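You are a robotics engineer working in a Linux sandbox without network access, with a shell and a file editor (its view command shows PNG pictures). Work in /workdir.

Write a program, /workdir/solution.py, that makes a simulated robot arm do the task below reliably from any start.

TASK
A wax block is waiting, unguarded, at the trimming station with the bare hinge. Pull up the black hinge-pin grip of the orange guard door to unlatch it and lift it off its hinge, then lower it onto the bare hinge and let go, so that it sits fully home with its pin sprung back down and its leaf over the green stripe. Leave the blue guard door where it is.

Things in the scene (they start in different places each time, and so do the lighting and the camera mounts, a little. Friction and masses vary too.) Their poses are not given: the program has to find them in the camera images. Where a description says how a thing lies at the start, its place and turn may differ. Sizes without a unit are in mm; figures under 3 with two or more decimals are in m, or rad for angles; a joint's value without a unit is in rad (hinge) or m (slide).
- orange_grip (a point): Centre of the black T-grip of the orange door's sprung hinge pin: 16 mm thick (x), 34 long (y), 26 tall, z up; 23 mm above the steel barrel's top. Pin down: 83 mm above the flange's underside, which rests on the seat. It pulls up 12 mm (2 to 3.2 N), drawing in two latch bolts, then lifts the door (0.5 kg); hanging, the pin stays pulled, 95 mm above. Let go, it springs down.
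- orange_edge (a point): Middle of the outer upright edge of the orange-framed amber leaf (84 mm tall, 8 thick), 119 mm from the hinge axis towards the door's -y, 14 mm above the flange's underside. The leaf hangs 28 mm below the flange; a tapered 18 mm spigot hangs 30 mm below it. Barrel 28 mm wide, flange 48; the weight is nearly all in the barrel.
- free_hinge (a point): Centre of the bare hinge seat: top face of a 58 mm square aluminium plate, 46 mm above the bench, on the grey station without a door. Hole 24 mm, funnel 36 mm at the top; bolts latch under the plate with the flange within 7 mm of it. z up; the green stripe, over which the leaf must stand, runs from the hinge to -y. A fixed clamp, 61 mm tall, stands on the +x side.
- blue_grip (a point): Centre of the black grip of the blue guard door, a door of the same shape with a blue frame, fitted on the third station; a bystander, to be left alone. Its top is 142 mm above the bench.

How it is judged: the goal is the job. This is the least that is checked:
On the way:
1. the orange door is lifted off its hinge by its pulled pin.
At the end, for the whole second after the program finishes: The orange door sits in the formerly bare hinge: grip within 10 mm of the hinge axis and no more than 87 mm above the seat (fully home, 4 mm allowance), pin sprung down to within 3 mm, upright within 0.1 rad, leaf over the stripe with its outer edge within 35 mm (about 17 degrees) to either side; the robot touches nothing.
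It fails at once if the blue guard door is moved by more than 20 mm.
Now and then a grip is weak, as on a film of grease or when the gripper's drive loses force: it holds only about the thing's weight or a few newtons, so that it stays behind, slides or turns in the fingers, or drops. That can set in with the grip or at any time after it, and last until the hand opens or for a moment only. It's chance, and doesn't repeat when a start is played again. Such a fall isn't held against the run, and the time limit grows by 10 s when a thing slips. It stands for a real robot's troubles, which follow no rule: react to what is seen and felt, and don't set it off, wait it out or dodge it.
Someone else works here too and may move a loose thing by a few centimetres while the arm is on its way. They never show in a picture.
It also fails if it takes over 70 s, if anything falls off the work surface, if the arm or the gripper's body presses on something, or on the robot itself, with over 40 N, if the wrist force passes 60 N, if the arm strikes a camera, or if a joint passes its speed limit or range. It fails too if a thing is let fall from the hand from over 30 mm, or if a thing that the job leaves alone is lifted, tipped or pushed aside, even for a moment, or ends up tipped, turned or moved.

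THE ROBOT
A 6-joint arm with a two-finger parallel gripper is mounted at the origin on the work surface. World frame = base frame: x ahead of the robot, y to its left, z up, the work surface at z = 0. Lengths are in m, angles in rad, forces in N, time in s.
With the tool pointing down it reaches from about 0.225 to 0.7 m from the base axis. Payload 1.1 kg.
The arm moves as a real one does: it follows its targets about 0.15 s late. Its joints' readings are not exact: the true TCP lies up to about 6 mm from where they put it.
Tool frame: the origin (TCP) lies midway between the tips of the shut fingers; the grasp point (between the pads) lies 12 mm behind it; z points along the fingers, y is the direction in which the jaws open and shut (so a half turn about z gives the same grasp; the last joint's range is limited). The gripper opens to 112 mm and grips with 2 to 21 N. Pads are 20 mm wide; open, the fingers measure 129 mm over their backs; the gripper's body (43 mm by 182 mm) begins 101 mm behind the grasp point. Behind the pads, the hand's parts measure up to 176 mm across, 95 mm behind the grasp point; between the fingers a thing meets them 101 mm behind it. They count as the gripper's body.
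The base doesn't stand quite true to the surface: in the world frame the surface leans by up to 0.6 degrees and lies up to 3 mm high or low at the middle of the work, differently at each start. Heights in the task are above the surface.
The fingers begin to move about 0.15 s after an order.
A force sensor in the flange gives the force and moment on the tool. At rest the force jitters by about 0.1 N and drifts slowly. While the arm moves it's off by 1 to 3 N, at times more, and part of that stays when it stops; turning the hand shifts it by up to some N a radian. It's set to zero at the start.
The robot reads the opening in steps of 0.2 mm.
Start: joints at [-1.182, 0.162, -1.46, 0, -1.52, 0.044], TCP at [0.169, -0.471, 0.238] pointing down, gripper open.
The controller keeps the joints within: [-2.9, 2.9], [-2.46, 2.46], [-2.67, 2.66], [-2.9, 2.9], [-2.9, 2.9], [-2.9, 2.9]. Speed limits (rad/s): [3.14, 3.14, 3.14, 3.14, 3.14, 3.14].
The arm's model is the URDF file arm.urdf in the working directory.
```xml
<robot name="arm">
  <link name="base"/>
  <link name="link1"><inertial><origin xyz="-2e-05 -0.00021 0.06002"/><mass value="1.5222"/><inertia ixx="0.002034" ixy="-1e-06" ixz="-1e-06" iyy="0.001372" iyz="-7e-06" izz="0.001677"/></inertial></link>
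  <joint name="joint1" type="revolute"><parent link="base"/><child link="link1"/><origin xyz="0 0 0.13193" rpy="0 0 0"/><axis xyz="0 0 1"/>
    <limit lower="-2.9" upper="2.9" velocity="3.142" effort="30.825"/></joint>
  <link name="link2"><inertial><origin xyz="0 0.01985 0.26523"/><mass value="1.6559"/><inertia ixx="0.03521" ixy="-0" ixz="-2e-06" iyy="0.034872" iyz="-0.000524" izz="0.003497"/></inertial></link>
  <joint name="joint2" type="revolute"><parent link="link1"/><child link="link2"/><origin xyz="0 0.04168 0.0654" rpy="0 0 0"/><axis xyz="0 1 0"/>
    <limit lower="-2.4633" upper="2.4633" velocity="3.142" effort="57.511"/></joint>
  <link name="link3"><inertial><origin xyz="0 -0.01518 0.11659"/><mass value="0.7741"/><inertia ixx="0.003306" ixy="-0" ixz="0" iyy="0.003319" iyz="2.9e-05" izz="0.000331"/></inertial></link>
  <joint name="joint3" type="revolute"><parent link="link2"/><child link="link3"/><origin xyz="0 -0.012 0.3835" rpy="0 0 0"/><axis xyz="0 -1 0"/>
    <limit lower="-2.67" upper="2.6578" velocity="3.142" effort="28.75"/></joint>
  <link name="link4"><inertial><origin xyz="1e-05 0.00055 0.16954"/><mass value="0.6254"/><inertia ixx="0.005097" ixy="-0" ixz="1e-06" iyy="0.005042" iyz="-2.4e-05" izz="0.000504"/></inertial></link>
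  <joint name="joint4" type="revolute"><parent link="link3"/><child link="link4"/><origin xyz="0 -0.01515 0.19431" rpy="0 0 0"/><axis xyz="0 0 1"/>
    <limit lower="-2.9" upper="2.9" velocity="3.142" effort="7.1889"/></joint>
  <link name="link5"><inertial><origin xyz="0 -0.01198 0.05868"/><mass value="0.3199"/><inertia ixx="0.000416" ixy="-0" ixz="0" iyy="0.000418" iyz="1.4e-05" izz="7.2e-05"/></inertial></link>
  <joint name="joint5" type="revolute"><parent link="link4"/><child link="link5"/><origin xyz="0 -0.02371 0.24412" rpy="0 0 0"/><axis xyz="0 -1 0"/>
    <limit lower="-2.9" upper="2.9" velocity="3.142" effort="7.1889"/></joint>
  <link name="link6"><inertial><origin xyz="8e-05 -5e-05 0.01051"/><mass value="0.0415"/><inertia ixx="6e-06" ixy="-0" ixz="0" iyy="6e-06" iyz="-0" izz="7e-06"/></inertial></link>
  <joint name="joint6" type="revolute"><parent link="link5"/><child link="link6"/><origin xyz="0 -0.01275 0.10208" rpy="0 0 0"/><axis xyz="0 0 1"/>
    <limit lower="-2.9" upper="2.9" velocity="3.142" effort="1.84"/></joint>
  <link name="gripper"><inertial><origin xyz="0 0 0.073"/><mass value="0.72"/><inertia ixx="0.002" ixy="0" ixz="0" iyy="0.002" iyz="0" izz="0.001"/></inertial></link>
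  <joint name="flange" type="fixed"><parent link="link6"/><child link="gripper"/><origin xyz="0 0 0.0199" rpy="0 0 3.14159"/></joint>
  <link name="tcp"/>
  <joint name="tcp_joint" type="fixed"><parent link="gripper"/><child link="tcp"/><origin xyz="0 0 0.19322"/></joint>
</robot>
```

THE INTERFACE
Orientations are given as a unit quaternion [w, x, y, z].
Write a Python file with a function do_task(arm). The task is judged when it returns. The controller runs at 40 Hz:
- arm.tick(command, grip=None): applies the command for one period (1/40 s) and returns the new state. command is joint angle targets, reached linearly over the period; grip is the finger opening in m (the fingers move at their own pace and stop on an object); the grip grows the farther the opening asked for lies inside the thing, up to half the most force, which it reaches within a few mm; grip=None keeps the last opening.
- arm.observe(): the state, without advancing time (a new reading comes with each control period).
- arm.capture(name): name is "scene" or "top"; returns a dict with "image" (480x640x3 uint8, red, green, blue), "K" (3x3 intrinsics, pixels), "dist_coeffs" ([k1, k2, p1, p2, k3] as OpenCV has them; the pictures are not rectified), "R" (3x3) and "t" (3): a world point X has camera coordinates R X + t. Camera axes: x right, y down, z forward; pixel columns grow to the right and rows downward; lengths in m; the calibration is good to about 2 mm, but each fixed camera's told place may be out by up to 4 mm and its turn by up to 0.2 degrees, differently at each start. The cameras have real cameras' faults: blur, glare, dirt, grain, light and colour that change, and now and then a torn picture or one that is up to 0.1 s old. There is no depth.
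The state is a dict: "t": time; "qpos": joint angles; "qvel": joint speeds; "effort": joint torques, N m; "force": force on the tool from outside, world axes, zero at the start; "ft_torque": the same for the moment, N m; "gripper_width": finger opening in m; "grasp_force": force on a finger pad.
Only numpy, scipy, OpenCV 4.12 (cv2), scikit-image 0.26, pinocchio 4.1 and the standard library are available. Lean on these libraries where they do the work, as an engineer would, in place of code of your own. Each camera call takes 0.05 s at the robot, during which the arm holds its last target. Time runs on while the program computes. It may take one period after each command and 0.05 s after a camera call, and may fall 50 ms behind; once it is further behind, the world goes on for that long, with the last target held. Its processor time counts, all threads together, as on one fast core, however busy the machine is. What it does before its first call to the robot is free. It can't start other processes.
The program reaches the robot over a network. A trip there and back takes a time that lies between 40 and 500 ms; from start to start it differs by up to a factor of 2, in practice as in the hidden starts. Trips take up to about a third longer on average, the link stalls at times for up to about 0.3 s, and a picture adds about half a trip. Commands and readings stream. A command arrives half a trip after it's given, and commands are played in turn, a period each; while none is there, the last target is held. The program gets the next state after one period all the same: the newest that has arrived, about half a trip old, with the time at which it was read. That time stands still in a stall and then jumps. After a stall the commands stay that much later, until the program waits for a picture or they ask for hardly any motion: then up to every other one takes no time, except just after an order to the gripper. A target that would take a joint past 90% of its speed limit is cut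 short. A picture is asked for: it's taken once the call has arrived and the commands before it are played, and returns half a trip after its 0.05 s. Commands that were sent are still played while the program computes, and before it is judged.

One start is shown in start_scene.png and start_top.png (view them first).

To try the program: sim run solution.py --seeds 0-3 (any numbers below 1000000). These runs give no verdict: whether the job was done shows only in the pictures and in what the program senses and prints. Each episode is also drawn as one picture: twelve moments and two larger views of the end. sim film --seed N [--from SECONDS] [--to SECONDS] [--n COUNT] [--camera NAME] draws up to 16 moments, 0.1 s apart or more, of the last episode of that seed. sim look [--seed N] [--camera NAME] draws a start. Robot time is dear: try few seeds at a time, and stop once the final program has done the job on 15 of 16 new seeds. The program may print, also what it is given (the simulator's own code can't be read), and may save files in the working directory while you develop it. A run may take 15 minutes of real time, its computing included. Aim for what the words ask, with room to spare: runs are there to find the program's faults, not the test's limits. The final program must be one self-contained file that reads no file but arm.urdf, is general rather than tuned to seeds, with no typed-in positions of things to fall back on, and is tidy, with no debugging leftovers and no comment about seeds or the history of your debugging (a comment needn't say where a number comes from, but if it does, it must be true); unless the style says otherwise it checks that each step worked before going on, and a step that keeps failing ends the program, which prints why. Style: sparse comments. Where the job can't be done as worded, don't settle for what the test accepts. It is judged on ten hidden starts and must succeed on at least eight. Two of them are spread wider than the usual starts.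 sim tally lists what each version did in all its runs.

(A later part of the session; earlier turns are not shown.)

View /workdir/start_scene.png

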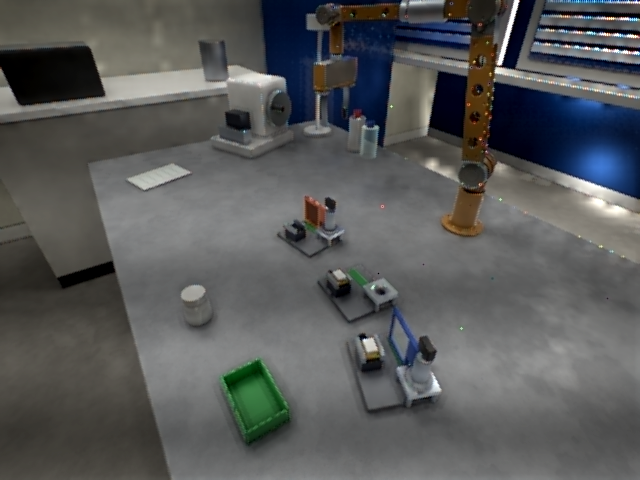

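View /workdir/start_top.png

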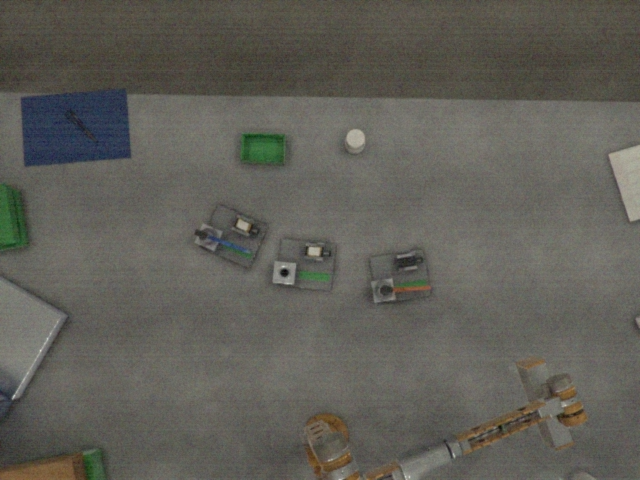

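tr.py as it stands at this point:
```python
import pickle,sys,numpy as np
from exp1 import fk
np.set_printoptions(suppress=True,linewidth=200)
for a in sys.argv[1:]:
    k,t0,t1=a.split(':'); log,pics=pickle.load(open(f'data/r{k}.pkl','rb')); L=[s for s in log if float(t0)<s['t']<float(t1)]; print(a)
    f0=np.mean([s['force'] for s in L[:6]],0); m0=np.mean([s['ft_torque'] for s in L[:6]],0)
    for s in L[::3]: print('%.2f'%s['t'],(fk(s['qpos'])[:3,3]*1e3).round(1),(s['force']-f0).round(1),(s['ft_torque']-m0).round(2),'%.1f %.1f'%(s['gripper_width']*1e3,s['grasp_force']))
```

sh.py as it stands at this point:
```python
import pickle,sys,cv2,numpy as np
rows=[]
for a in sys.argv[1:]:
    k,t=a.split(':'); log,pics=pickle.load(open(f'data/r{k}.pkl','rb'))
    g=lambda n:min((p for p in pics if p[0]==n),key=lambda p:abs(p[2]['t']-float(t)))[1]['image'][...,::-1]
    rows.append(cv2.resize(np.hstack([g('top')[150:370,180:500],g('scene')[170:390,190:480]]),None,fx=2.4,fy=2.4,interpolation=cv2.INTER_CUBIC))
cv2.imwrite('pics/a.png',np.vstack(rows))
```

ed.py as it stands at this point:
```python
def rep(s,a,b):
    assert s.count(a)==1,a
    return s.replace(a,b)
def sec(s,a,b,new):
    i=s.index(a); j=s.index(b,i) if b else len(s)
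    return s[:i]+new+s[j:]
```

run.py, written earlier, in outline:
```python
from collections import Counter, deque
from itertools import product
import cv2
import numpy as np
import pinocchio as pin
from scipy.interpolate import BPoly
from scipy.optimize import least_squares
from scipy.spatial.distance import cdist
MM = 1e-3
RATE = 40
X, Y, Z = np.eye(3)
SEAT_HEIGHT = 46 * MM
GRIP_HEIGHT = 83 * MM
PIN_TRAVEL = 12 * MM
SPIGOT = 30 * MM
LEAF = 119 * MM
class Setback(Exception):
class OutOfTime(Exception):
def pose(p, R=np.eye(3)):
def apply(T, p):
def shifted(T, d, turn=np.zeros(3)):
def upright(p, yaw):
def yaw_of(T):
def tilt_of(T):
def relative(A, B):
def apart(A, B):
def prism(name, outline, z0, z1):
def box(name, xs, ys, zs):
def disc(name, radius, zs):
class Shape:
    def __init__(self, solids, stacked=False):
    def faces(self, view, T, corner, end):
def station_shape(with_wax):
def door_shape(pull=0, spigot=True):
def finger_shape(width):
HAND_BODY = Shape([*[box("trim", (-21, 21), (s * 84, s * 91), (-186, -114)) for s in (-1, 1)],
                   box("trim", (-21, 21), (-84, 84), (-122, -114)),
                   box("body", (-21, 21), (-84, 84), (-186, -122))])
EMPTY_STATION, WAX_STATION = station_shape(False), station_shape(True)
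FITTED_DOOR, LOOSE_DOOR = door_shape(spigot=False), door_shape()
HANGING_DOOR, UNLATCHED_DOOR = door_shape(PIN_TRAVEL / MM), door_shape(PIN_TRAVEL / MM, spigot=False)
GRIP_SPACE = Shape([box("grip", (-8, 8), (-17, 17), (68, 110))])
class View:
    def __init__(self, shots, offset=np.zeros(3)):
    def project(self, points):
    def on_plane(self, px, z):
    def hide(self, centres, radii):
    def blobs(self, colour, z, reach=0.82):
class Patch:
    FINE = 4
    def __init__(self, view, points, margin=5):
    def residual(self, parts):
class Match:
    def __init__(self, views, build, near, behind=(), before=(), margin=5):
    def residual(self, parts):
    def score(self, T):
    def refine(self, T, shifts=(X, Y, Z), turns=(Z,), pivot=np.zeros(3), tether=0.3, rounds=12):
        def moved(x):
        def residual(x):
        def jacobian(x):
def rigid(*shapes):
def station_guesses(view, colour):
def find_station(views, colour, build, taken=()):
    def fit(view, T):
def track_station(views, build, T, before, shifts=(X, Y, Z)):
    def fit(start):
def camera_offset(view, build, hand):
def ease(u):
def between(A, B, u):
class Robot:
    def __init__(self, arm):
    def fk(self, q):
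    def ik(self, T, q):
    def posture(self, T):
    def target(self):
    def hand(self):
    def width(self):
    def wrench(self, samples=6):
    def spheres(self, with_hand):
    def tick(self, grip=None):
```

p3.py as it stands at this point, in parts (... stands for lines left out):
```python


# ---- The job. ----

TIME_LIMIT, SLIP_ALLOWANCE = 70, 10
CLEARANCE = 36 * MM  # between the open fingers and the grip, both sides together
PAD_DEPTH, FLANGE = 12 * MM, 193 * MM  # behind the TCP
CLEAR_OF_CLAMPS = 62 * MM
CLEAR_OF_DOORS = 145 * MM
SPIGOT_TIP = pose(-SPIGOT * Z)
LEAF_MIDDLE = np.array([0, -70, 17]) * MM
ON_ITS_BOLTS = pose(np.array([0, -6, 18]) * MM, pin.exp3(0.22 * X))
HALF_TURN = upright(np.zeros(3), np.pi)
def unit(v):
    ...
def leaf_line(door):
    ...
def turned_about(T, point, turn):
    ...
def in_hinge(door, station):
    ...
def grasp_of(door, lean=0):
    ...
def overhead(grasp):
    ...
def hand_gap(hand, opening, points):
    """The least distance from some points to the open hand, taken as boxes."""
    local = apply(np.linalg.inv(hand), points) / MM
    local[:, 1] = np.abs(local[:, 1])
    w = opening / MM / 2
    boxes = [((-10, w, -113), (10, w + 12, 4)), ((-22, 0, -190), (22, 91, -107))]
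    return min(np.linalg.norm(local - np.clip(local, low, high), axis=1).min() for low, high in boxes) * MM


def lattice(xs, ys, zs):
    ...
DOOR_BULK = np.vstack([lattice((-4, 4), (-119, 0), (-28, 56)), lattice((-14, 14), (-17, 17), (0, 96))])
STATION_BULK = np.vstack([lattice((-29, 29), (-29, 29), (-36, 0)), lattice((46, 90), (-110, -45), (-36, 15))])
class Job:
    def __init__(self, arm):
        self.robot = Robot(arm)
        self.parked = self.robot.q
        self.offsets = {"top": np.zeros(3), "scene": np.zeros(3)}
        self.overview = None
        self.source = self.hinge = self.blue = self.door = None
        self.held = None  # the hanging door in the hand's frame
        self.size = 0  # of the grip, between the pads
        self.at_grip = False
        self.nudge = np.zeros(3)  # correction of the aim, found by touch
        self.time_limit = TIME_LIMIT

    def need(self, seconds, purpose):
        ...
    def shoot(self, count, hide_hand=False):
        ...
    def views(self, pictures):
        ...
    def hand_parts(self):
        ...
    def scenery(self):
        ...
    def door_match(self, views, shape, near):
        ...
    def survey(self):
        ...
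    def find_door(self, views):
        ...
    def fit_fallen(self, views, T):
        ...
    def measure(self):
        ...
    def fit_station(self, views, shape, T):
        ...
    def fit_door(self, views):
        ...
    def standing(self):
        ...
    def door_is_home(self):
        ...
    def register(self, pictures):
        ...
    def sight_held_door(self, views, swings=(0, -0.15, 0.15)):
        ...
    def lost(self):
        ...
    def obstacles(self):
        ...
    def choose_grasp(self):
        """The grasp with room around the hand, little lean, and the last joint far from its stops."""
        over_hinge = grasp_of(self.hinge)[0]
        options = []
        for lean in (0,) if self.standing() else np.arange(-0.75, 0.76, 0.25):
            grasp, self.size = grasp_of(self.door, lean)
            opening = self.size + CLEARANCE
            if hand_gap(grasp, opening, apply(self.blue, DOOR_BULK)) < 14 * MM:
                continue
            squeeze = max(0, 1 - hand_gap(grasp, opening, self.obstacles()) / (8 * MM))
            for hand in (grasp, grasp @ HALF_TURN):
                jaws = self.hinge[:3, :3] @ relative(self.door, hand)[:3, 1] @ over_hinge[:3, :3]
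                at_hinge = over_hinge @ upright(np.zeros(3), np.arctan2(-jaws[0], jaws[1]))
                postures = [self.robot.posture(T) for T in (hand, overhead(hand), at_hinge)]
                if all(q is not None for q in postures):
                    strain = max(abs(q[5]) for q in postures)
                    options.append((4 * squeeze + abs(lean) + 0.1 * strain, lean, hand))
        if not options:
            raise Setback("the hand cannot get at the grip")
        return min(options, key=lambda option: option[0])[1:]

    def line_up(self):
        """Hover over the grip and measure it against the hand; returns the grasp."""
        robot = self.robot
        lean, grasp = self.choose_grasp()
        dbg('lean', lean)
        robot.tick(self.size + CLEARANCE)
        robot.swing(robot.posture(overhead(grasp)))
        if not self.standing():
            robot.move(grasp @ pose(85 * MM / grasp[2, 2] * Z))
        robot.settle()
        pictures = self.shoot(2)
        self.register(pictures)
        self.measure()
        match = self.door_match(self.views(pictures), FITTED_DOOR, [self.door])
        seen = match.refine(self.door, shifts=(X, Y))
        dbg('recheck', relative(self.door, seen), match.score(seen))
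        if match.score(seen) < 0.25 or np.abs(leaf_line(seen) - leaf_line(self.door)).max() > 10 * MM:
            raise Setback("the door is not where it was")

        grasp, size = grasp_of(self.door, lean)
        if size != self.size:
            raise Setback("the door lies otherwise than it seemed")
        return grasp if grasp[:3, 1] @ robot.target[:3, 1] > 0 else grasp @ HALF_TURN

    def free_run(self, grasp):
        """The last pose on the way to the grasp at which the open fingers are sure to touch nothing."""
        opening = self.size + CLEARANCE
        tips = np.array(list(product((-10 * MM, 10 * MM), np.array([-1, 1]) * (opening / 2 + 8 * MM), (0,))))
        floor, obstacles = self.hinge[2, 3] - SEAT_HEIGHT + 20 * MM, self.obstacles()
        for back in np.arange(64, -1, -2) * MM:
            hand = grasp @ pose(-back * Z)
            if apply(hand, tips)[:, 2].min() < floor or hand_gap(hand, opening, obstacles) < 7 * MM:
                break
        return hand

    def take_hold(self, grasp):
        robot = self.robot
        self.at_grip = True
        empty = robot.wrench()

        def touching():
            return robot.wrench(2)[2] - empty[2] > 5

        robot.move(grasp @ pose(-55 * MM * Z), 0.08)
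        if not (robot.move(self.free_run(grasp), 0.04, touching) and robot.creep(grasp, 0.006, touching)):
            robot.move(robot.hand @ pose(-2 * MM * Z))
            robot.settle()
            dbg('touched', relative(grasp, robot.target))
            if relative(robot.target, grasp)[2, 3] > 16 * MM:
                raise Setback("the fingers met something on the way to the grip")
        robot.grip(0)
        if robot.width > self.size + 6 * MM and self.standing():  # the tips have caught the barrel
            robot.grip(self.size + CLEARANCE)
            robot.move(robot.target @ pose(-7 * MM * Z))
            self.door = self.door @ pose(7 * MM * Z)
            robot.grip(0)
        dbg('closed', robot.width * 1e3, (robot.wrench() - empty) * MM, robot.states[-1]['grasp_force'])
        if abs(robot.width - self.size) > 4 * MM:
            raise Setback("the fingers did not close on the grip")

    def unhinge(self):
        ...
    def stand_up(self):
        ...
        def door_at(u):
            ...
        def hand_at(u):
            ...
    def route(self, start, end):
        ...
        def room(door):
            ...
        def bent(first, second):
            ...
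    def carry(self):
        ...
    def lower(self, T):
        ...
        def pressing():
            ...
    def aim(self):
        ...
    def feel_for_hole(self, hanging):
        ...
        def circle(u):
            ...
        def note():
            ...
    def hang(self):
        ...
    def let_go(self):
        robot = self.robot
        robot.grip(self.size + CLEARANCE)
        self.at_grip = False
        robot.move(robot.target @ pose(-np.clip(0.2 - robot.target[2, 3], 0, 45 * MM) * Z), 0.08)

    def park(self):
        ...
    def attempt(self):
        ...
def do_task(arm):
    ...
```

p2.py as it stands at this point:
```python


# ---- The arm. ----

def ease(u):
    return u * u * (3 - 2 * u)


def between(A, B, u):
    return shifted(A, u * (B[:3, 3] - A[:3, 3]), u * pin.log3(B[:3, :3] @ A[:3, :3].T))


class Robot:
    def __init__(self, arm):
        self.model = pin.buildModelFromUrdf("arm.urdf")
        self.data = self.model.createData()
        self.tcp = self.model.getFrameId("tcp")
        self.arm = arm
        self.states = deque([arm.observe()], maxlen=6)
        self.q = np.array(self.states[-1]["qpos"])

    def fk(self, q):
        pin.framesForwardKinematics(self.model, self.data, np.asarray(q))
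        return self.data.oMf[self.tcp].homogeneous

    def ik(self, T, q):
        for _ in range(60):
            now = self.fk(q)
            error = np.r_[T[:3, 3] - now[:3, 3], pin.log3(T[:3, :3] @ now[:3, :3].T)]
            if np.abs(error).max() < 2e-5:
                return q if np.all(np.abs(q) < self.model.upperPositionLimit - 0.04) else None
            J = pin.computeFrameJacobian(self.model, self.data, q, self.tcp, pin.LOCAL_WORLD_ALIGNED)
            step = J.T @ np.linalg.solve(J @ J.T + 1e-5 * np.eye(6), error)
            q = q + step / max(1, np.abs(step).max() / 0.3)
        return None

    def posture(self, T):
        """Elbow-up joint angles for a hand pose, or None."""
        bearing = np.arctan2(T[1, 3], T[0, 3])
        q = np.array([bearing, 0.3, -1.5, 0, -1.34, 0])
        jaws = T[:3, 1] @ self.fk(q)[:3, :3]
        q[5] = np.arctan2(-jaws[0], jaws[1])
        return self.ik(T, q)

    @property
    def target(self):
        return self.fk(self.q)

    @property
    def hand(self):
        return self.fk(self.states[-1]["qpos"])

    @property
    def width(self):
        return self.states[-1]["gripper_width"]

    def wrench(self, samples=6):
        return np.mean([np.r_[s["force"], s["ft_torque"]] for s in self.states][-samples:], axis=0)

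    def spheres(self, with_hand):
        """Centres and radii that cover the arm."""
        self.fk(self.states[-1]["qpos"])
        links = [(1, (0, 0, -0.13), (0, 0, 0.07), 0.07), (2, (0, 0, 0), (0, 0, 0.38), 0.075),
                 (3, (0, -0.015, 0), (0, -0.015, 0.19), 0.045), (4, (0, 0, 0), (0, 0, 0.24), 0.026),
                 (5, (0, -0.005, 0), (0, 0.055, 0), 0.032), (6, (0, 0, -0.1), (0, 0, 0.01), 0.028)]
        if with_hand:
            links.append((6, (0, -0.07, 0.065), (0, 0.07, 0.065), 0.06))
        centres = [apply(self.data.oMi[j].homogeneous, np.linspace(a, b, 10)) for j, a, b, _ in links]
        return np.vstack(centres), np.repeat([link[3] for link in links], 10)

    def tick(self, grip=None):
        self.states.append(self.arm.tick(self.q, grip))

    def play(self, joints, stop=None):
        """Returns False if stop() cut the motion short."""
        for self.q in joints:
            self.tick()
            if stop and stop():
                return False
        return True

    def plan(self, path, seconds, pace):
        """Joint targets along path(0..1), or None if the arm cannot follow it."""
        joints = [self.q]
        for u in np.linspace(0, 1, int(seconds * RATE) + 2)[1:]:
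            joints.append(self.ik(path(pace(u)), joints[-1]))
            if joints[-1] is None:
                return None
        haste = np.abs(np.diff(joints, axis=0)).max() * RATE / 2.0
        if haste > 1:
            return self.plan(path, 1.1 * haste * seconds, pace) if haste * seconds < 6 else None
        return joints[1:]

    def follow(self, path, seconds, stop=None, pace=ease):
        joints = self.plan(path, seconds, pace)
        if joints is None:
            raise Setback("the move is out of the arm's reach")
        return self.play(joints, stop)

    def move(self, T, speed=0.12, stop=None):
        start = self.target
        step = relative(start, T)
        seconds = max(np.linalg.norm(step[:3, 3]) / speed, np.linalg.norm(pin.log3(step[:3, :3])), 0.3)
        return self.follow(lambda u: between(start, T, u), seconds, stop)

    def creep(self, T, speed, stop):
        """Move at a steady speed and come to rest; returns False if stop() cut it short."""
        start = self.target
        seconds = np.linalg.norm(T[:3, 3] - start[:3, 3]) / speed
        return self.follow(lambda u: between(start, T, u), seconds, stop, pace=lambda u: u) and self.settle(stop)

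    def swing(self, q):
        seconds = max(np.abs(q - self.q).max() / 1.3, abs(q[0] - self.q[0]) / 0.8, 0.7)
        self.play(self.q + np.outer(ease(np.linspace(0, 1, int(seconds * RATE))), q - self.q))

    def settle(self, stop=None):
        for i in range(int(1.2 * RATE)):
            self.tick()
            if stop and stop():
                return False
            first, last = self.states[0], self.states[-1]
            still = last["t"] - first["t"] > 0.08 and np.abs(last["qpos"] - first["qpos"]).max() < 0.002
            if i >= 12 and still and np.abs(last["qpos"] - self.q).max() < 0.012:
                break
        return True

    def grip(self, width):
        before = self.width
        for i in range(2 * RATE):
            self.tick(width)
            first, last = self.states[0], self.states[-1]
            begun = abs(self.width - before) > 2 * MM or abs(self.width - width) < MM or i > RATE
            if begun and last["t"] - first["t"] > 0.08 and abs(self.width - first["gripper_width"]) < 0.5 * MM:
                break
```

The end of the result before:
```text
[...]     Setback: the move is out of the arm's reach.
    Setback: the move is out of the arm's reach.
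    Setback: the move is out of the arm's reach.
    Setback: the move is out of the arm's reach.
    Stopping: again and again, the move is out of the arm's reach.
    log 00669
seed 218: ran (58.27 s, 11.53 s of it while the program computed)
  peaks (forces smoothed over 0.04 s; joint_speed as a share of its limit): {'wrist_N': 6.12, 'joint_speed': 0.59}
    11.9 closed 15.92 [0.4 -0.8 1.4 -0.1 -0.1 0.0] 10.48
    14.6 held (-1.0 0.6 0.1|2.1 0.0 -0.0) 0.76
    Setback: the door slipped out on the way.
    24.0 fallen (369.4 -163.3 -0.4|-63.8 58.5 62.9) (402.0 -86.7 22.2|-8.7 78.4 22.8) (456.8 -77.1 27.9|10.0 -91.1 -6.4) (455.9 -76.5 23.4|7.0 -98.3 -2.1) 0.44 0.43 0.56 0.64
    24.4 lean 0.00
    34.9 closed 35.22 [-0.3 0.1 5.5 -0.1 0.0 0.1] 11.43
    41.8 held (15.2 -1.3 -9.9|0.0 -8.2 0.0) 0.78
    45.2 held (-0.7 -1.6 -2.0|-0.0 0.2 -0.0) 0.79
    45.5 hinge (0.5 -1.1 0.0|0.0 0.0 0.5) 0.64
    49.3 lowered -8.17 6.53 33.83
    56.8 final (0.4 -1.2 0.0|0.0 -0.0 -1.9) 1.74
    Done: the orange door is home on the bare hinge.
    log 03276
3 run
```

```bash
cd /workdir; grep -E "^seed|src|gap|route" o1.txt | cut -c1-170 | sed -n 8,60p; python3 tr.py 00021:30.6:33 01536:31.5:33.9; python3 sh.py 00021:29 01536:30 00669:44
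```

View /workdir/pics/a.png

```text
seed 209 drawn, picture: /workdir/pics/film_47_209.png
seed 212: ran (70.29 s, 17.96 s of it while the program computed)
    7.4 src (454.8 -249.6 47.5|0.0 -0.0 -6.4) hinge (468.7 -30.9 47.4|0.0 0.0 9.7) door (455.4 -248.4 47.5|0.0 -0.0 -6.9)
    13.9 gap 161.74
    13.9 route 0.33
    24.0 src (454.3 -248.6 49.9|0.0 -0.0 -6.5) hinge (468.7 -30.9 47.4|0.0 0.0 9.7) door (354.0 -77.6 24.2|-48.9 88.8 35.7)
    29.9 src (455.0 -249.1 48.9|0.0 -0.0 -6.5) hinge (469.8 -30.8 46.7|0.0 0.0 9.6) door (355.0 -78.0 23.1|-48.7 88.4 35.4)
    41.8 src (454.9 -249.2 48.8|0.0 -0.0 -6.5) hinge (469.8 -30.8 46.7|0.0 0.0 9.6) door (355.0 -78.1 22.8|-48.5 88.3 35.5)
    47.5 src (455.1 -249.1 48.7|0.0 -0.0 -6.6) hinge (469.8 -30.9 46.4|0.0 0.0 9.6) door (355.0 -78.1 22.8|-48.5 88.3 35.5)
    59.2 src (455.0 -249.2 48.6|0.0 -0.0 -6.5) hinge (469.8 -30.9 46.4|0.0 0.0 9.6) door (354.9 -78.2 22.7|-49.4 88.5 35.2)
    65.0 src (455.1 -249.2 48.3|0.0 -0.0 -6.5) hinge (470.0 -31.0 46.3|0.0 0.0 9.6) door (354.9 -78.2 22.7|-49.4 88.5 35.2)
seed 212 drawn, picture: /workdir/pics/film_48_212.png
seed 216: ran (69.57 s, 20.7 s of it while the program computed)
    8.6 src (557.8 248.4 46.2|0.0 -0.0 -25.6) hinge (532.1 -67.9 46.3|0.0 0.0 2.4) door (557.4 247.3 46.2|0.0 -0.0 -29.5)
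    14.3 gap 64.58
    14.3 route 0.41
    24.6 src (555.9 247.5 45.5|0.0 -0.0 -24.4) hinge (532.1 -67.9 46.3|0.0 0.0 2.4) door (477.9 26.8 19.5|34.3 94.4 -26.1)
    30.6 src (561.0 247.6 48.5|0.0 -0.0 -24.9) hinge (538.3 -71.6 47.4|0.0 0.0 2.3) door (485.6 20.0 16.2|33.9 95.4 -25.0)
    42.5 src (560.9 247.5 48.4|0.0 -0.0 -24.9) hinge (539.3 -73.0 49.1|0.0 0.0 3.3) door (486.0 20.2 18.3|33.6 94.1 -25.7)
    48.1 src (558.9 246.5 46.5|0.0 -0.0 -24.7) hinge (535.0 -70.0 47.1|0.0 0.0 2.9) door (482.9 24.2 18.6|35.0 97.8 -27.6)
    59.3 src (558.8 246.5 46.4|0.0 -0.0 -24.7) hinge (535.0 -70.0 47.1|0.0 0.0 2.9) door (481.4 24.0 19.0|34.5 95.1 -26.4)
    64.5 src (558.3 246.5 46.2|0.0 -0.0 -24.6) hinge (534.4 -69.4 46.7|0.0 0.0 2.8) door (481.0 24.6 19.2|34.7 94.7 -26.3)
seed 217: ran (45.81 s, 10.19 s of it while the program computed)
    9.3 src (448.1 105.1 46.5|0.0 0.0 21.8) hinge (619.7 354.6 40.0|0.0 0.0 5.0) door (446.9 106.1 46.5|0.0 0.0 25.5)
    16.0 gap 264.39
    16.0 route 0.38
    26.6 src (446.3 103.8 43.8|0.0 0.0 20.0) hinge (619.7 354.6 40.0|0.0 0.0 5.0) door (354.2 25.4 22.2|18.5 -96.4 9.0)
    32.6 src (446.4 103.5 43.4|0.0 0.0 20.0) hinge (620.0 354.0 40.2|0.0 0.0 5.2) door (354.2 25.4 22.2|18.5 -96.4 9.0)
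    44.3 gap 243.90
    44.3 route 0.45
    44.3 gap 243.90
    44.3 route 0.45
    44.3 gap 243.90
    44.3 route 0.45
    44.3 gap 243.90
    44.3 route 0.45
seed 218: ran (58.27 s, 11.53 s of it while the program computed)
    8.6 src (624.1 -124.5 44.1|0.0 -0.0 -15.6) hinge (534.5 64.2 43.4|0.0 0.0 3.2) door (624.3 -123.6 44.1|0.0 -0.0 -17.3)
    15.2 gap 77.11
    15.2 route 0.32
    24.4 src (622.0 -124.5 45.9|0.0 -0.0 -13.2) hinge (534.5 64.2 43.4|0.0 0.0 3.2) door (455.9 -76.5 23.4|7.0 -98.3 -2.1)
    30.2 src (622.7 -127.5 42.9|0.0 -0.0 -12.9) hinge (534.7 61.4 39.2|0.0 0.0 3.3) door (455.2 -79.4 19.9|7.1 -98.0 -2.3)
    41.8 gap 79.90
    41.8 route 0.27
    56.8 src (622.7 -127.5 42.9|0.0 -0.0 -12.9) hinge (535.2 59.3 38.3|0.0 0.0 4.4) door (535.6 58.2 38.3|0.0 0.0 2.5)
seed 216 drawn, picture: /workdir/pics/film_51_216.png
seed 217 drawn, picture: /workdir/pics/film_51_217.png
seed 218 drawn, picture: /workdir/pics/film_51_218.png
00021:30.6:33
30.61 [403.7 -11.8  84.6] [-0.3 -0.1  0.1] [ 0.01 -0.01 -0.  ] 70.0 0.0
30.68 [403.9 -11.8  78. ] [ 0.   0.1 -0.5] [0.01 0.   0.  ] 70.0 0.0
30.76 [403.9 -11.8  70.6] [-0.2 -0.2 -0.6] [-0.01  0.   -0.  ] 70.0 0.0
30.82 [403.7 -11.8  65.2] [ 0.3 -0.5 -0.5] [-0.  0.  0.] 70.0 0.0
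30.91 [403.9 -11.9  61.7] [ 0.2 -0.3 -0.4] [ 0.   -0.01  0.01] 70.0 0.0
30.98 [404.2 -12.   60.3] [ 0.1 -0.2 -0.8] [ 0.   -0.02 -0.01] 70.0 0.0
31.06 [404.4 -12.2  59.3] [ 0.1 -0.1 -0.5] [-0.   -0.01 -0.01] 70.0 0.0
31.12 [404.5 -12.3  58.5] [ 0.5 -0.3 -0.4] [-0.   -0.    0.01] 70.0 0.0
31.20 [404.5 -12.3  57.9] [ 0.6 -0.1 -0.5] [ 0. -0.  0.] 70.0 0.0
31.27 [404.5 -12.4  57.5] [ 0.4 -0.2 -0.3] [ 0.   -0.01  0.01] 70.0 0.0
31.34 [404.5 -12.5  57.1] [ 0.6 -0.1 -0.1] [-0.    0.    0.01] 70.0 0.0
31.43 [404.5 -12.5  56.5] [ 0.5 -0.  -0.3] [-0.01  0.01 -0.  ] 70.0 0.0
31.49 [404.5 -12.5  56.1] [ 0.3 -0.4 -0. ] [-0.    0.01  0.  ] 70.0 0.0
31.57 [404.5 -12.5  55.6] [ 0.3 -0.3 -0.4] [-0.    0.   -0.01] 70.0 0.0
31.65 [404.5 -12.5  55.2] [ 0.6 -0.3 -0. ] [-0.   -0.   -0.01] 70.0 0.0
31.73 [404.4 -12.5  54.7] [ 0.3 -0.4  0. ] [-0.    0.01  0.  ] 70.0 0.0
31.81 [404.4 -12.5  54.2] [ 0.1  0.  -0. ] [-0.    0.01 -0.  ] 70.0 0.0
31.88 [404.4 -12.5  53.8] [ 0.4 -0.5 -0.1] [-0.   -0.01  0.  ] 70.0 0.0
31.94 [404.4 -12.5  53.4] [ 0.4 -0.3 -0.4] [ 0.   -0.01  0.  ] 70.0 0.0
32.03 [404.4 -12.5  52.8] [ 0.7 -0.4 -0.5] [0.01 0.   0.01] 70.0 0.0
32.10 [404.4 -12.5  52.4] [ 0.5 -0.4 -0.2] [ 0.01 -0.    0.  ] 70.0 0.0
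32.17 [404.4 -12.5  52.2] [ 0.2 -0.5  0.5] [0.01 0.01 0.02] 70.0 0.3
32.26 [404.4 -12.5  52.1] [ 0.4 -0.4  1.5] [-0.   -0.    0.01] 70.0 0.9
32.33 [404.4 -12.5  52.1] [ 0.1 -0.7  2.9] [-0.01 -0.03  0.01] 70.0 1.7
32.41 [404.5 -12.4  52. ] [-0.3 -0.4  4.1] [-0.02 -0.04  0.01] 70.0 2.3
32.48 [404.6 -12.3  51.9] [-1.4 -0.2  6. ] [-0.11  0.16 -0.02] 70.0 3.3
32.55 [404.6 -12.3  51.9] [-2.4 -0.5  7.7] [-0.1   0.25 -0.03] 70.0 4.0
32.62 [404.6 -12.4  51.9] [-2.6 -0.3  8.5] [-0.09  0.34 -0.03] 70.0 4.5
32.71 [404.7 -12.3  51.8] [-3.8 -0.1 10.1] [-0.1   0.45 -0.05] 70.0 5.3
32.77 [404.7 -12.3  51.8] [-4.4 -0.2 11. ] [-0.12  0.54 -0.06] 70.0 5.9
32.85 [404.7 -12.3  51.8] [-4.8 -0.  11.9] [-0.13  0.61 -0.07] 70.0 6.3
32.93 [404.7 -12.3  51.8] [-4.8  0.2 12. ] [-0.12  0.61 -0.06] 70.0 6.2
01536:31.5:33.9
31.51 [550.7 -28.7  52.7] [-0.3  0.8 -0.2] [0.01 0.01 0.  ] 70.0 0.0
31.57 [550.7 -29.7  52.6] [ 0.1 -0.5 -0.2] [-0.02  0.02  0.01] 70.0 0.0
31.67 [549.9 -29.4  52.6] [ 0.   0.3 -0. ] [0.   0.02 0.01] 70.0 0.0
31.73 [549.2 -29.5  52.6] [ 0.2 -0.2  0.2] [0.01 0.01 0.01] 70.0 0.0
31.81 [549.1 -29.7  53. ] [ 0.5  0.1 -0.1] [-0.01  0.01 -0.01] 70.0 0.0
31.88 [549.5 -29.6  53.4] [ 0.3 -0.4 -0.6] [0.02 0.01 0.  ] 70.0 0.0
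31.96 [549.9 -29.7  53.8] [ 0.1 -0.2 -0.4] [-0.01  0.01 -0.  ] 70.0 0.0
32.04 [550.1 -29.6  54.1] [ 0.2 -0.4 -0.3] [0.01 0.   0.  ] 70.0 0.0
32.12 [550.4 -29.7  54.1] [ 0.4 -0.2 -0.6] [-0.01  0.01  0.01] 70.0 0.0
32.19 [550.8 -29.5  54.1] [ 0.5 -0.2 -0.3] [0.   0.   0.01] 70.0 0.0
32.26 [551.1 -29.3  54.1] [ 0.6 -0.1 -0.5] [0.01 0.01 0.  ] 70.0 0.0
32.33 [551.4 -29.2  54.1] [ 0.2 -0.3  0.2] [0.02 0.02 0.  ] 70.0 0.0
32.39 [551.6 -29.1  54.1] [ 0.5 -0.5 -0.1] [0.01 0.02 0.  ] 70.0 0.0
32.48 [552.  -28.9  54.1] [ 0.3 -0.8 -0.3] [0.01 0.01 0.01] 70.0 0.0
32.57 [552.3 -28.9  54.1] [ 0.1 -0.7 -0.3] [0.02 0.01 0.01] 70.0 0.0
32.63 [552.6 -28.8  54.1] [ 0.1 -0.5 -0.1] [0.01 0.01 0.01] 70.0 0.0
32.71 [552.9 -28.8  54.1] [-0.1 -0.2  0. ] [0.01 0.   0.  ] 70.0 0.0
32.78 [552.8 -28.8  53.5] [-0.1 -0.3  0.2] [0.02 0.   0.  ] 70.0 0.0
32.86 [552.3 -28.8  52.5] [-0.3 -0.5 -0.1] [0.01 0.   0.01] 70.0 0.1
32.92 [552.4 -28.7  52.4] [0.3 0.4 3.1] [-0.05  0.04  0.01] 70.0 2.3
33.02 [552.4 -28.7  52.4] [ 0.6 -0.1  4.4] [-0.08  0.05  0.  ] 70.0 2.7
33.08 [552.4 -28.7  52.4] [ 0.4 -0.4  5.1] [-0.12  0.07  0.01] 70.0 2.6
33.16 [552.4 -28.7  52.3] [ 0.4 -0.3  6.8] [-0.14  0.11  0.01] 70.0 3.6
33.24 [552.5 -28.8  52.3] [-0.1 -0.1  6.8] [-0.14  0.2  -0.  ] 70.0 3.4
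33.31 [552.5 -28.7  52.2] [-0.  -0.6  7.6] [-0.33  0.31  0.  ] 70.0 3.9
33.38 [552.5 -28.8  52.2] [-0.1  0.4  9. ] [-0.13  0.38  0.  ] 70.0 4.4
33.46 [552.5 -28.8  52.2] [-0.4 -0.2  8.6] [-0.25  0.41 -0.01] 70.0 4.3
33.52 [552.5 -28.8  52.2] [ 0.2 -0.2  8.3] [-0.24  0.27 -0.  ] 70.0 4.1
33.61 [552.2 -28.5  52.1] [ 1.  -0.6  6.4] [-0.3   0.07  0.01] 70.0 3.2
33.69 [552.3 -28.6  52.2] [ 1. -0.  5.] [-0.16  0.07 -0.  ] 70.0 2.5
33.75 [552.3 -28.6  52.3] [ 0.9 -0.   5. ] [-0.16  0.05  0.01] 70.0 2.5
33.84 [552.4 -28.8  52.3] [0.9 0.5 4.6] [-0.07 -0.04  0.  ] 70.0 2.1
```

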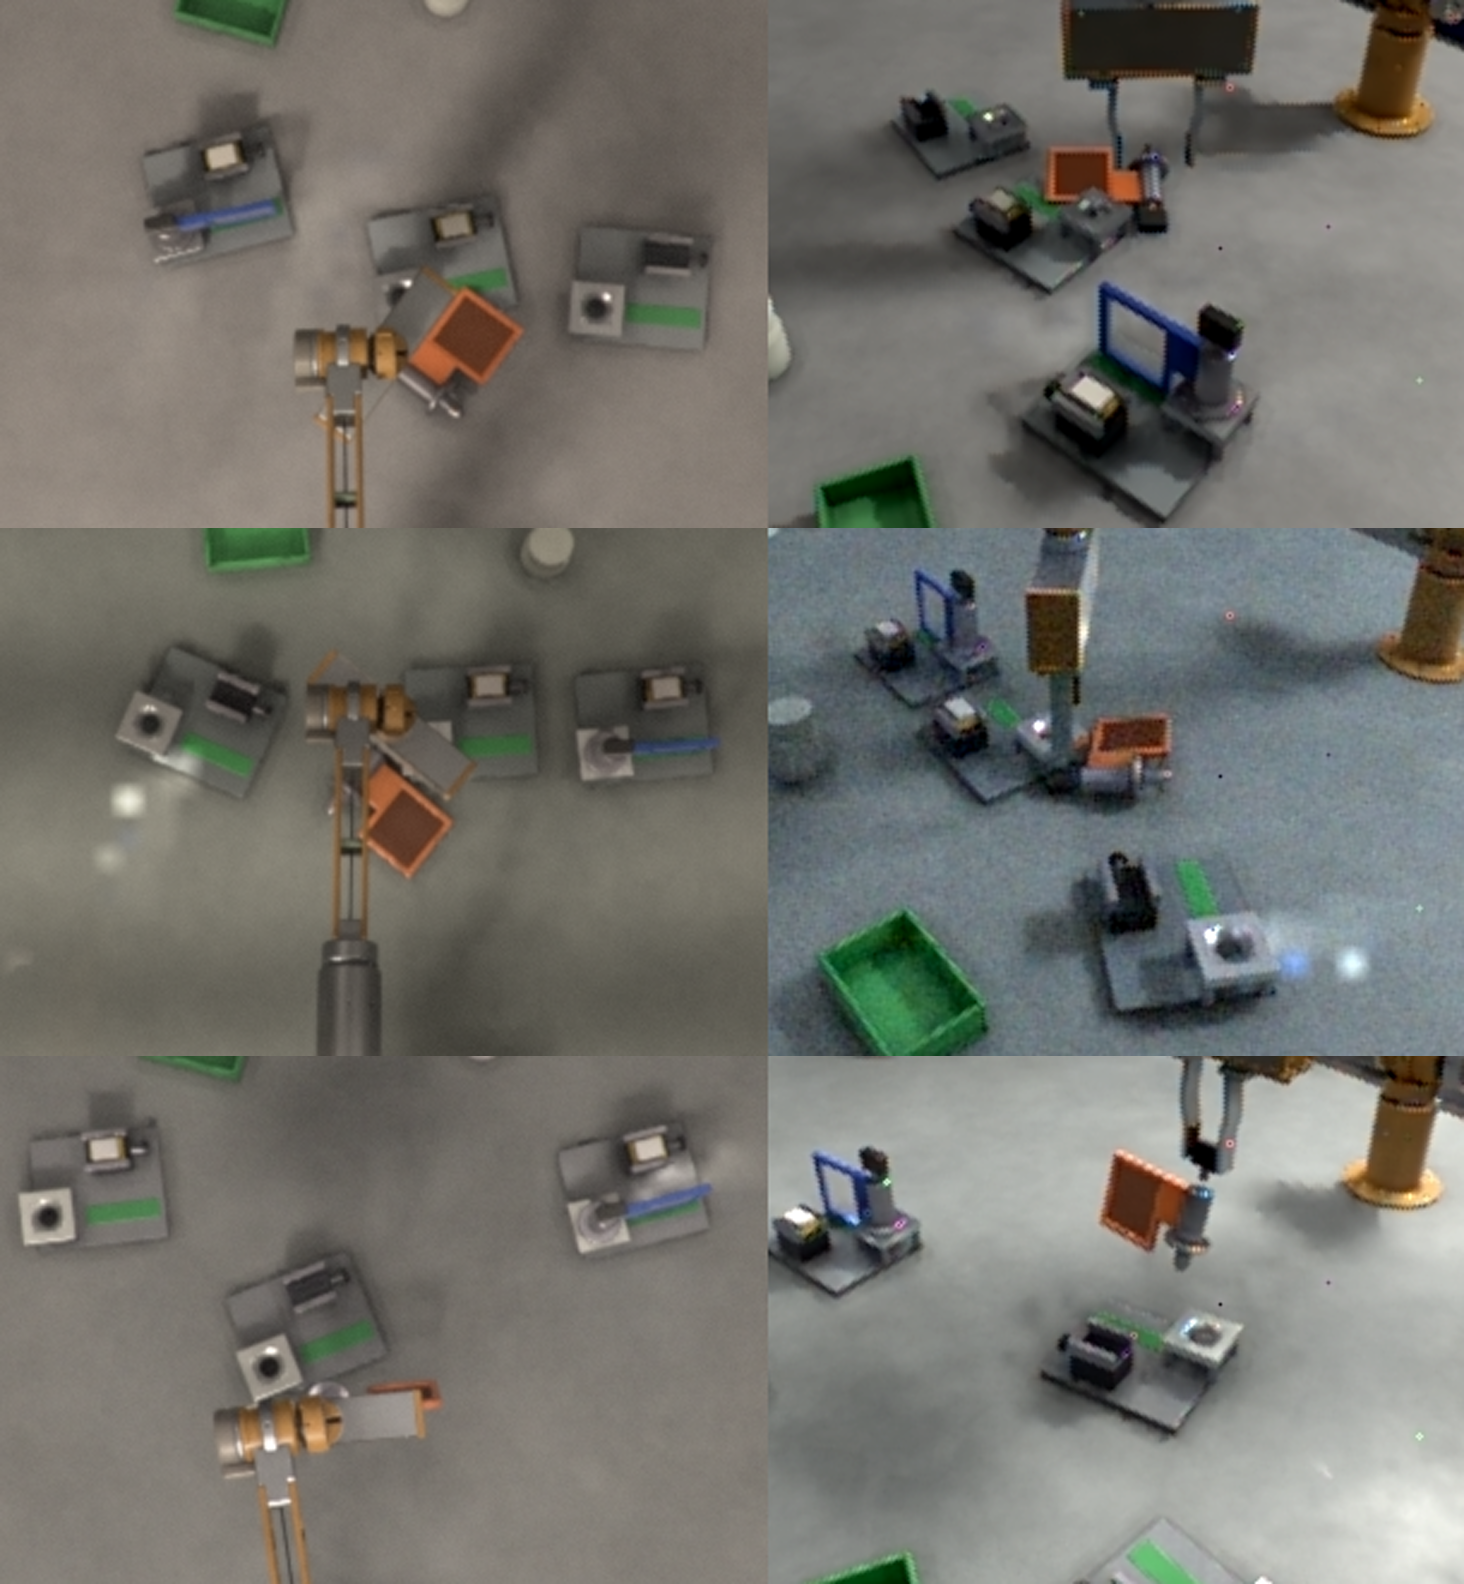

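```bash
cd /workdir; python3 - <<'E'
from ed import *
s=open('p3.py').read()
s=rep(s,'CLEARANCE = 36 * MM  #','CLEARANCES = np.array([36, 24, 14]) * MM  #')
s=sec(s,'        over_hinge = grasp_of','    def line_up','''        over_hinge, obstacles = grasp_of(self.hinge)[0], self.obstacles()
        leans = (0,) if self.standing() else np.arange(-0.75, 0.76, 0.25)
        options = []
        for lean, half_turn in product(leans, (np.eye(4), HALF_TURN)):
            grasp, self.size = grasp_of(self.door, lean)
            grasp = grasp @ half_turn
            jaws = self.hinge[:3, :3] @ relative(self.door, grasp)[:3, 1] @ over_hinge[:3, :3]
            at_hinge = over_hinge @ upright(np.zeros(3), np.arctan2(-jaws[0], jaws[1]))
            postures = [self.robot.posture(T) for T in (grasp, overhead(grasp), at_hinge)]
            if any(q is None for q in postures):
                continue
            strain = abs(lean) + 0.1 * max(abs(q[5]) for q in postures)
            for narrowing, opening in enumerate(self.size + CLEARANCES):
                gap = hand_gap(grasp, opening, obstacles)
                if gap > 0 and hand_gap(grasp, opening, apply(self.blue, DOOR_BULK)) > 14 * MM:
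                    cost = strain + 0.5 * narrowing ** 2 + 4 * max(0, 1 - gap / (8 * MM))
                    options.append((cost, lean, grasp, opening))
        if not options:
            raise Setback("the hand cannot get at the grip")
        return min(options, key=lambda option: option[0])[1:]

''')
s=rep(s,'lean, grasp = self.choose_grasp()','lean, grasp, self.opening = self.choose_grasp()')
s=rep(s,"dbg('lean', lean)","dbg('lean', lean, self.opening * 1e3)")
s=rep(s,'        opening = self.size + CLEARANCE\n','')
s=rep(s,'(opening / 2 + 8','(self.opening / 2 + 8')
s=rep(s,'hand_gap(hand, opening, obstacles) < 7','hand_gap(hand, self.opening, obstacles) < 5')
s=s.replace('self.size + CLEARANCE)','self.opening)')
s=rep(s,'        self.at_grip = False\n        self.nudge','        self.opening = 0\n        self.at_grip = False\n        self.nudge')
s=rep(s,'boxes = [((-10, w, -113), (10, w + 12, 4)), (','boxes = [((-10, w, -45), (10, w + 8, 4)), ((-10, w, -113), (10, w + 12, -45)), (')
s=rep(s,"floor, obstacles = self.hinge[2, 3] - SEAT_HEIGHT + 20 * MM,","floor, obstacles = self.hinge[2, 3] - SEAT_HEIGHT + 28 * MM,")
s=sec(s,'        robot.settle()\n        self.held = relative(robot.hand, self.sight_held_door(self.views(self.shoot(1)), np.arange','    def route','''        self.straighten()

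    def straighten(self):
        """If the door hangs too askew for the arm to right it at the hinge, tip it further so that it swivels."""
        robot = self.robot
        for tries_left in (2, 1, 0):
            robot.settle()
            door = self.sight_held_door(self.views(self.shoot(1)), np.arange(-0.9, 0.91, 0.15))
            self.held = relative(robot.hand, door)
            over_hinge = shifted(self.hinge, (CLEAR_OF_CLAMPS + 15 * MM) * Z) @ np.linalg.inv(self.held)
            if not tries_left or robot.posture(over_hinge) is not None:
                return
            level, turn = robot.target, tilt_of(door) * unit(np.cross(Z, door[:3, 2]))
            robot.move(turned_about(level, level[:3, 3], turn), spin=0.4)
            robot.settle()
            robot.move(level, spin=0.4)

''')
open('p3.py','w').write(s)
s=open('p2.py').read()
s=rep(s,'speed=0.12, stop=None)','speed=0.12, stop=None, spin=1.0)')
s=rep(s,'step[:3, :3])), 0.3)','step[:3, :3])) / spin, 0.3)')
open('p2.py','w').write(s)
E
cat p1.py p2.py p3.py dev.py > run.py; cat run.py drop.py > rund.py
python3 - <<'E'
from run import *
class A:
    def observe(s): return dict(qpos=np.array([-1.182,.162,-1.46,0,-1.52,.044]),t=0)
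P=lambda *a:pose(np.array(a[:3])*MM,pin.exp3(np.radians(a[3:])))
for h,d in ((P(469.8,-30.8,46.7,0,0,9.6),P(355,-78,23.1,-48.7,88.4,35.4)),(P(535,-70,47,0,0,2.9),P(481.4,24,19,34.5,95.1,-26.4))):
    j=Job(A()); j.hinge=h; j.door=d; j.source=P(500,400,46,0,0,0); j.blue=P(500,-400,46,0,0,0)
    try: l,g,o=j.choose_grasp(); print(l,o,hand_gap(g,o,j.obstacles()))
    except Setback as e: print(e)
E
(sim run rund.py --seeds 212-212; sim run rund.py --seeds 216-217) > o1.txt; grep -vE "drawn|perched|offset|lean 0 |route|printed|seated\?| src |recheck|gap|fallen" o1.txt | cut -c1-210
```

```text
0.0 0.048 0.0039543751210218085
the hand cannot get at the grip
seed 212: ran (57.83 s, 18.37 s of it while the program computed)
  peaks (forces smoothed over 0.04 s; joint_speed as a share of its limit): {'wrist_N': 5.83, 'joint_speed': 0.63}
    10.8 closed 16.12 [0.7 0.2 0.2 -0.1 -0.1 -0.0] 10.43
    13.3 held (-1.0 1.7 3.3|1.1 0.0 -0.0) 0.73
    Setback: the door slipped out on the way.
    24.7 lean -0.75 52.00
    Setback: the move is out of the arm's reach.
    34.1 lean -0.75 52.00
    Setback: the move is out of the arm's reach.
    44.1 lean -0.75 52.00
    Setback: the move is out of the arm's reach.
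    54.5 lean -0.75 52.00
    Setback: the move is out of the arm's reach.
    Stopping: again and again, the move is out of the arm's reach.
    log 00021
1 run
seed 216: ran (42.53 s, 19.48 s of it while the program computed)
  peaks (forces smoothed over 0.04 s; joint_speed as a share of its limit): {'wrist_N': 5.82, 'joint_speed': 0.65}
    11.3 closed 16.12 [-0.1 -0.5 0.0 -0.1 -0.0 -0.0] 10.43
    13.5 held (-1.2 -0.9 -0.6|0.3 0.0 -0.0) 0.52
    Setback: the door slipped out on the way.
    Setback: the hand cannot get at the grip.
    Setback: the hand cannot get at the grip.
    Setback: the hand cannot get at the grip.
    Setback: the hand cannot get at the grip.
    Stopping: again and again, the hand cannot get at the grip.
    log 01536
seed 217: ran (66.97 s, 12.18 s of it while the program computed)
  peaks (forces smoothed over 0.04 s; joint_speed as a share of its limit): {'wrist_N': 7.99, 'joint_speed': 0.48}
    12.6 closed 15.92 [0.7 0.4 0.2 0.0 -0.1 -0.0] 10.49
    15.2 held (-1.0 -0.3 0.7|0.6 -0.0 -0.0) 0.80
    Setback: the door slipped out on the way.
    26.2 lean 0.00 70.00
    38.0 closed 34.83 [-0.1 -0.2 2.3 -0.2 -0.0 0.1] 10.99
    44.8 held (26.0 -0.9 -3.0|0.0 -16.9 0.0) 0.82
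    49.3 held (-28.4 0.1 4.1|-0.0 15.3 -0.0) 0.80
    53.7 held (1.1 -0.8 -5.3|-0.0 0.4 -0.0) 0.72
    54.0 hinge (0.4 -0.1 0.0|0.0 -0.0 -0.3) 0.67
    57.6 lowered -8.48 3.17 33.83
    65.5 final (0.1 0.2 0.0|0.0 -0.0 -0.5) 1.60
    Done: the orange door is home on the bare hinge.
    log 00669
2 run
```

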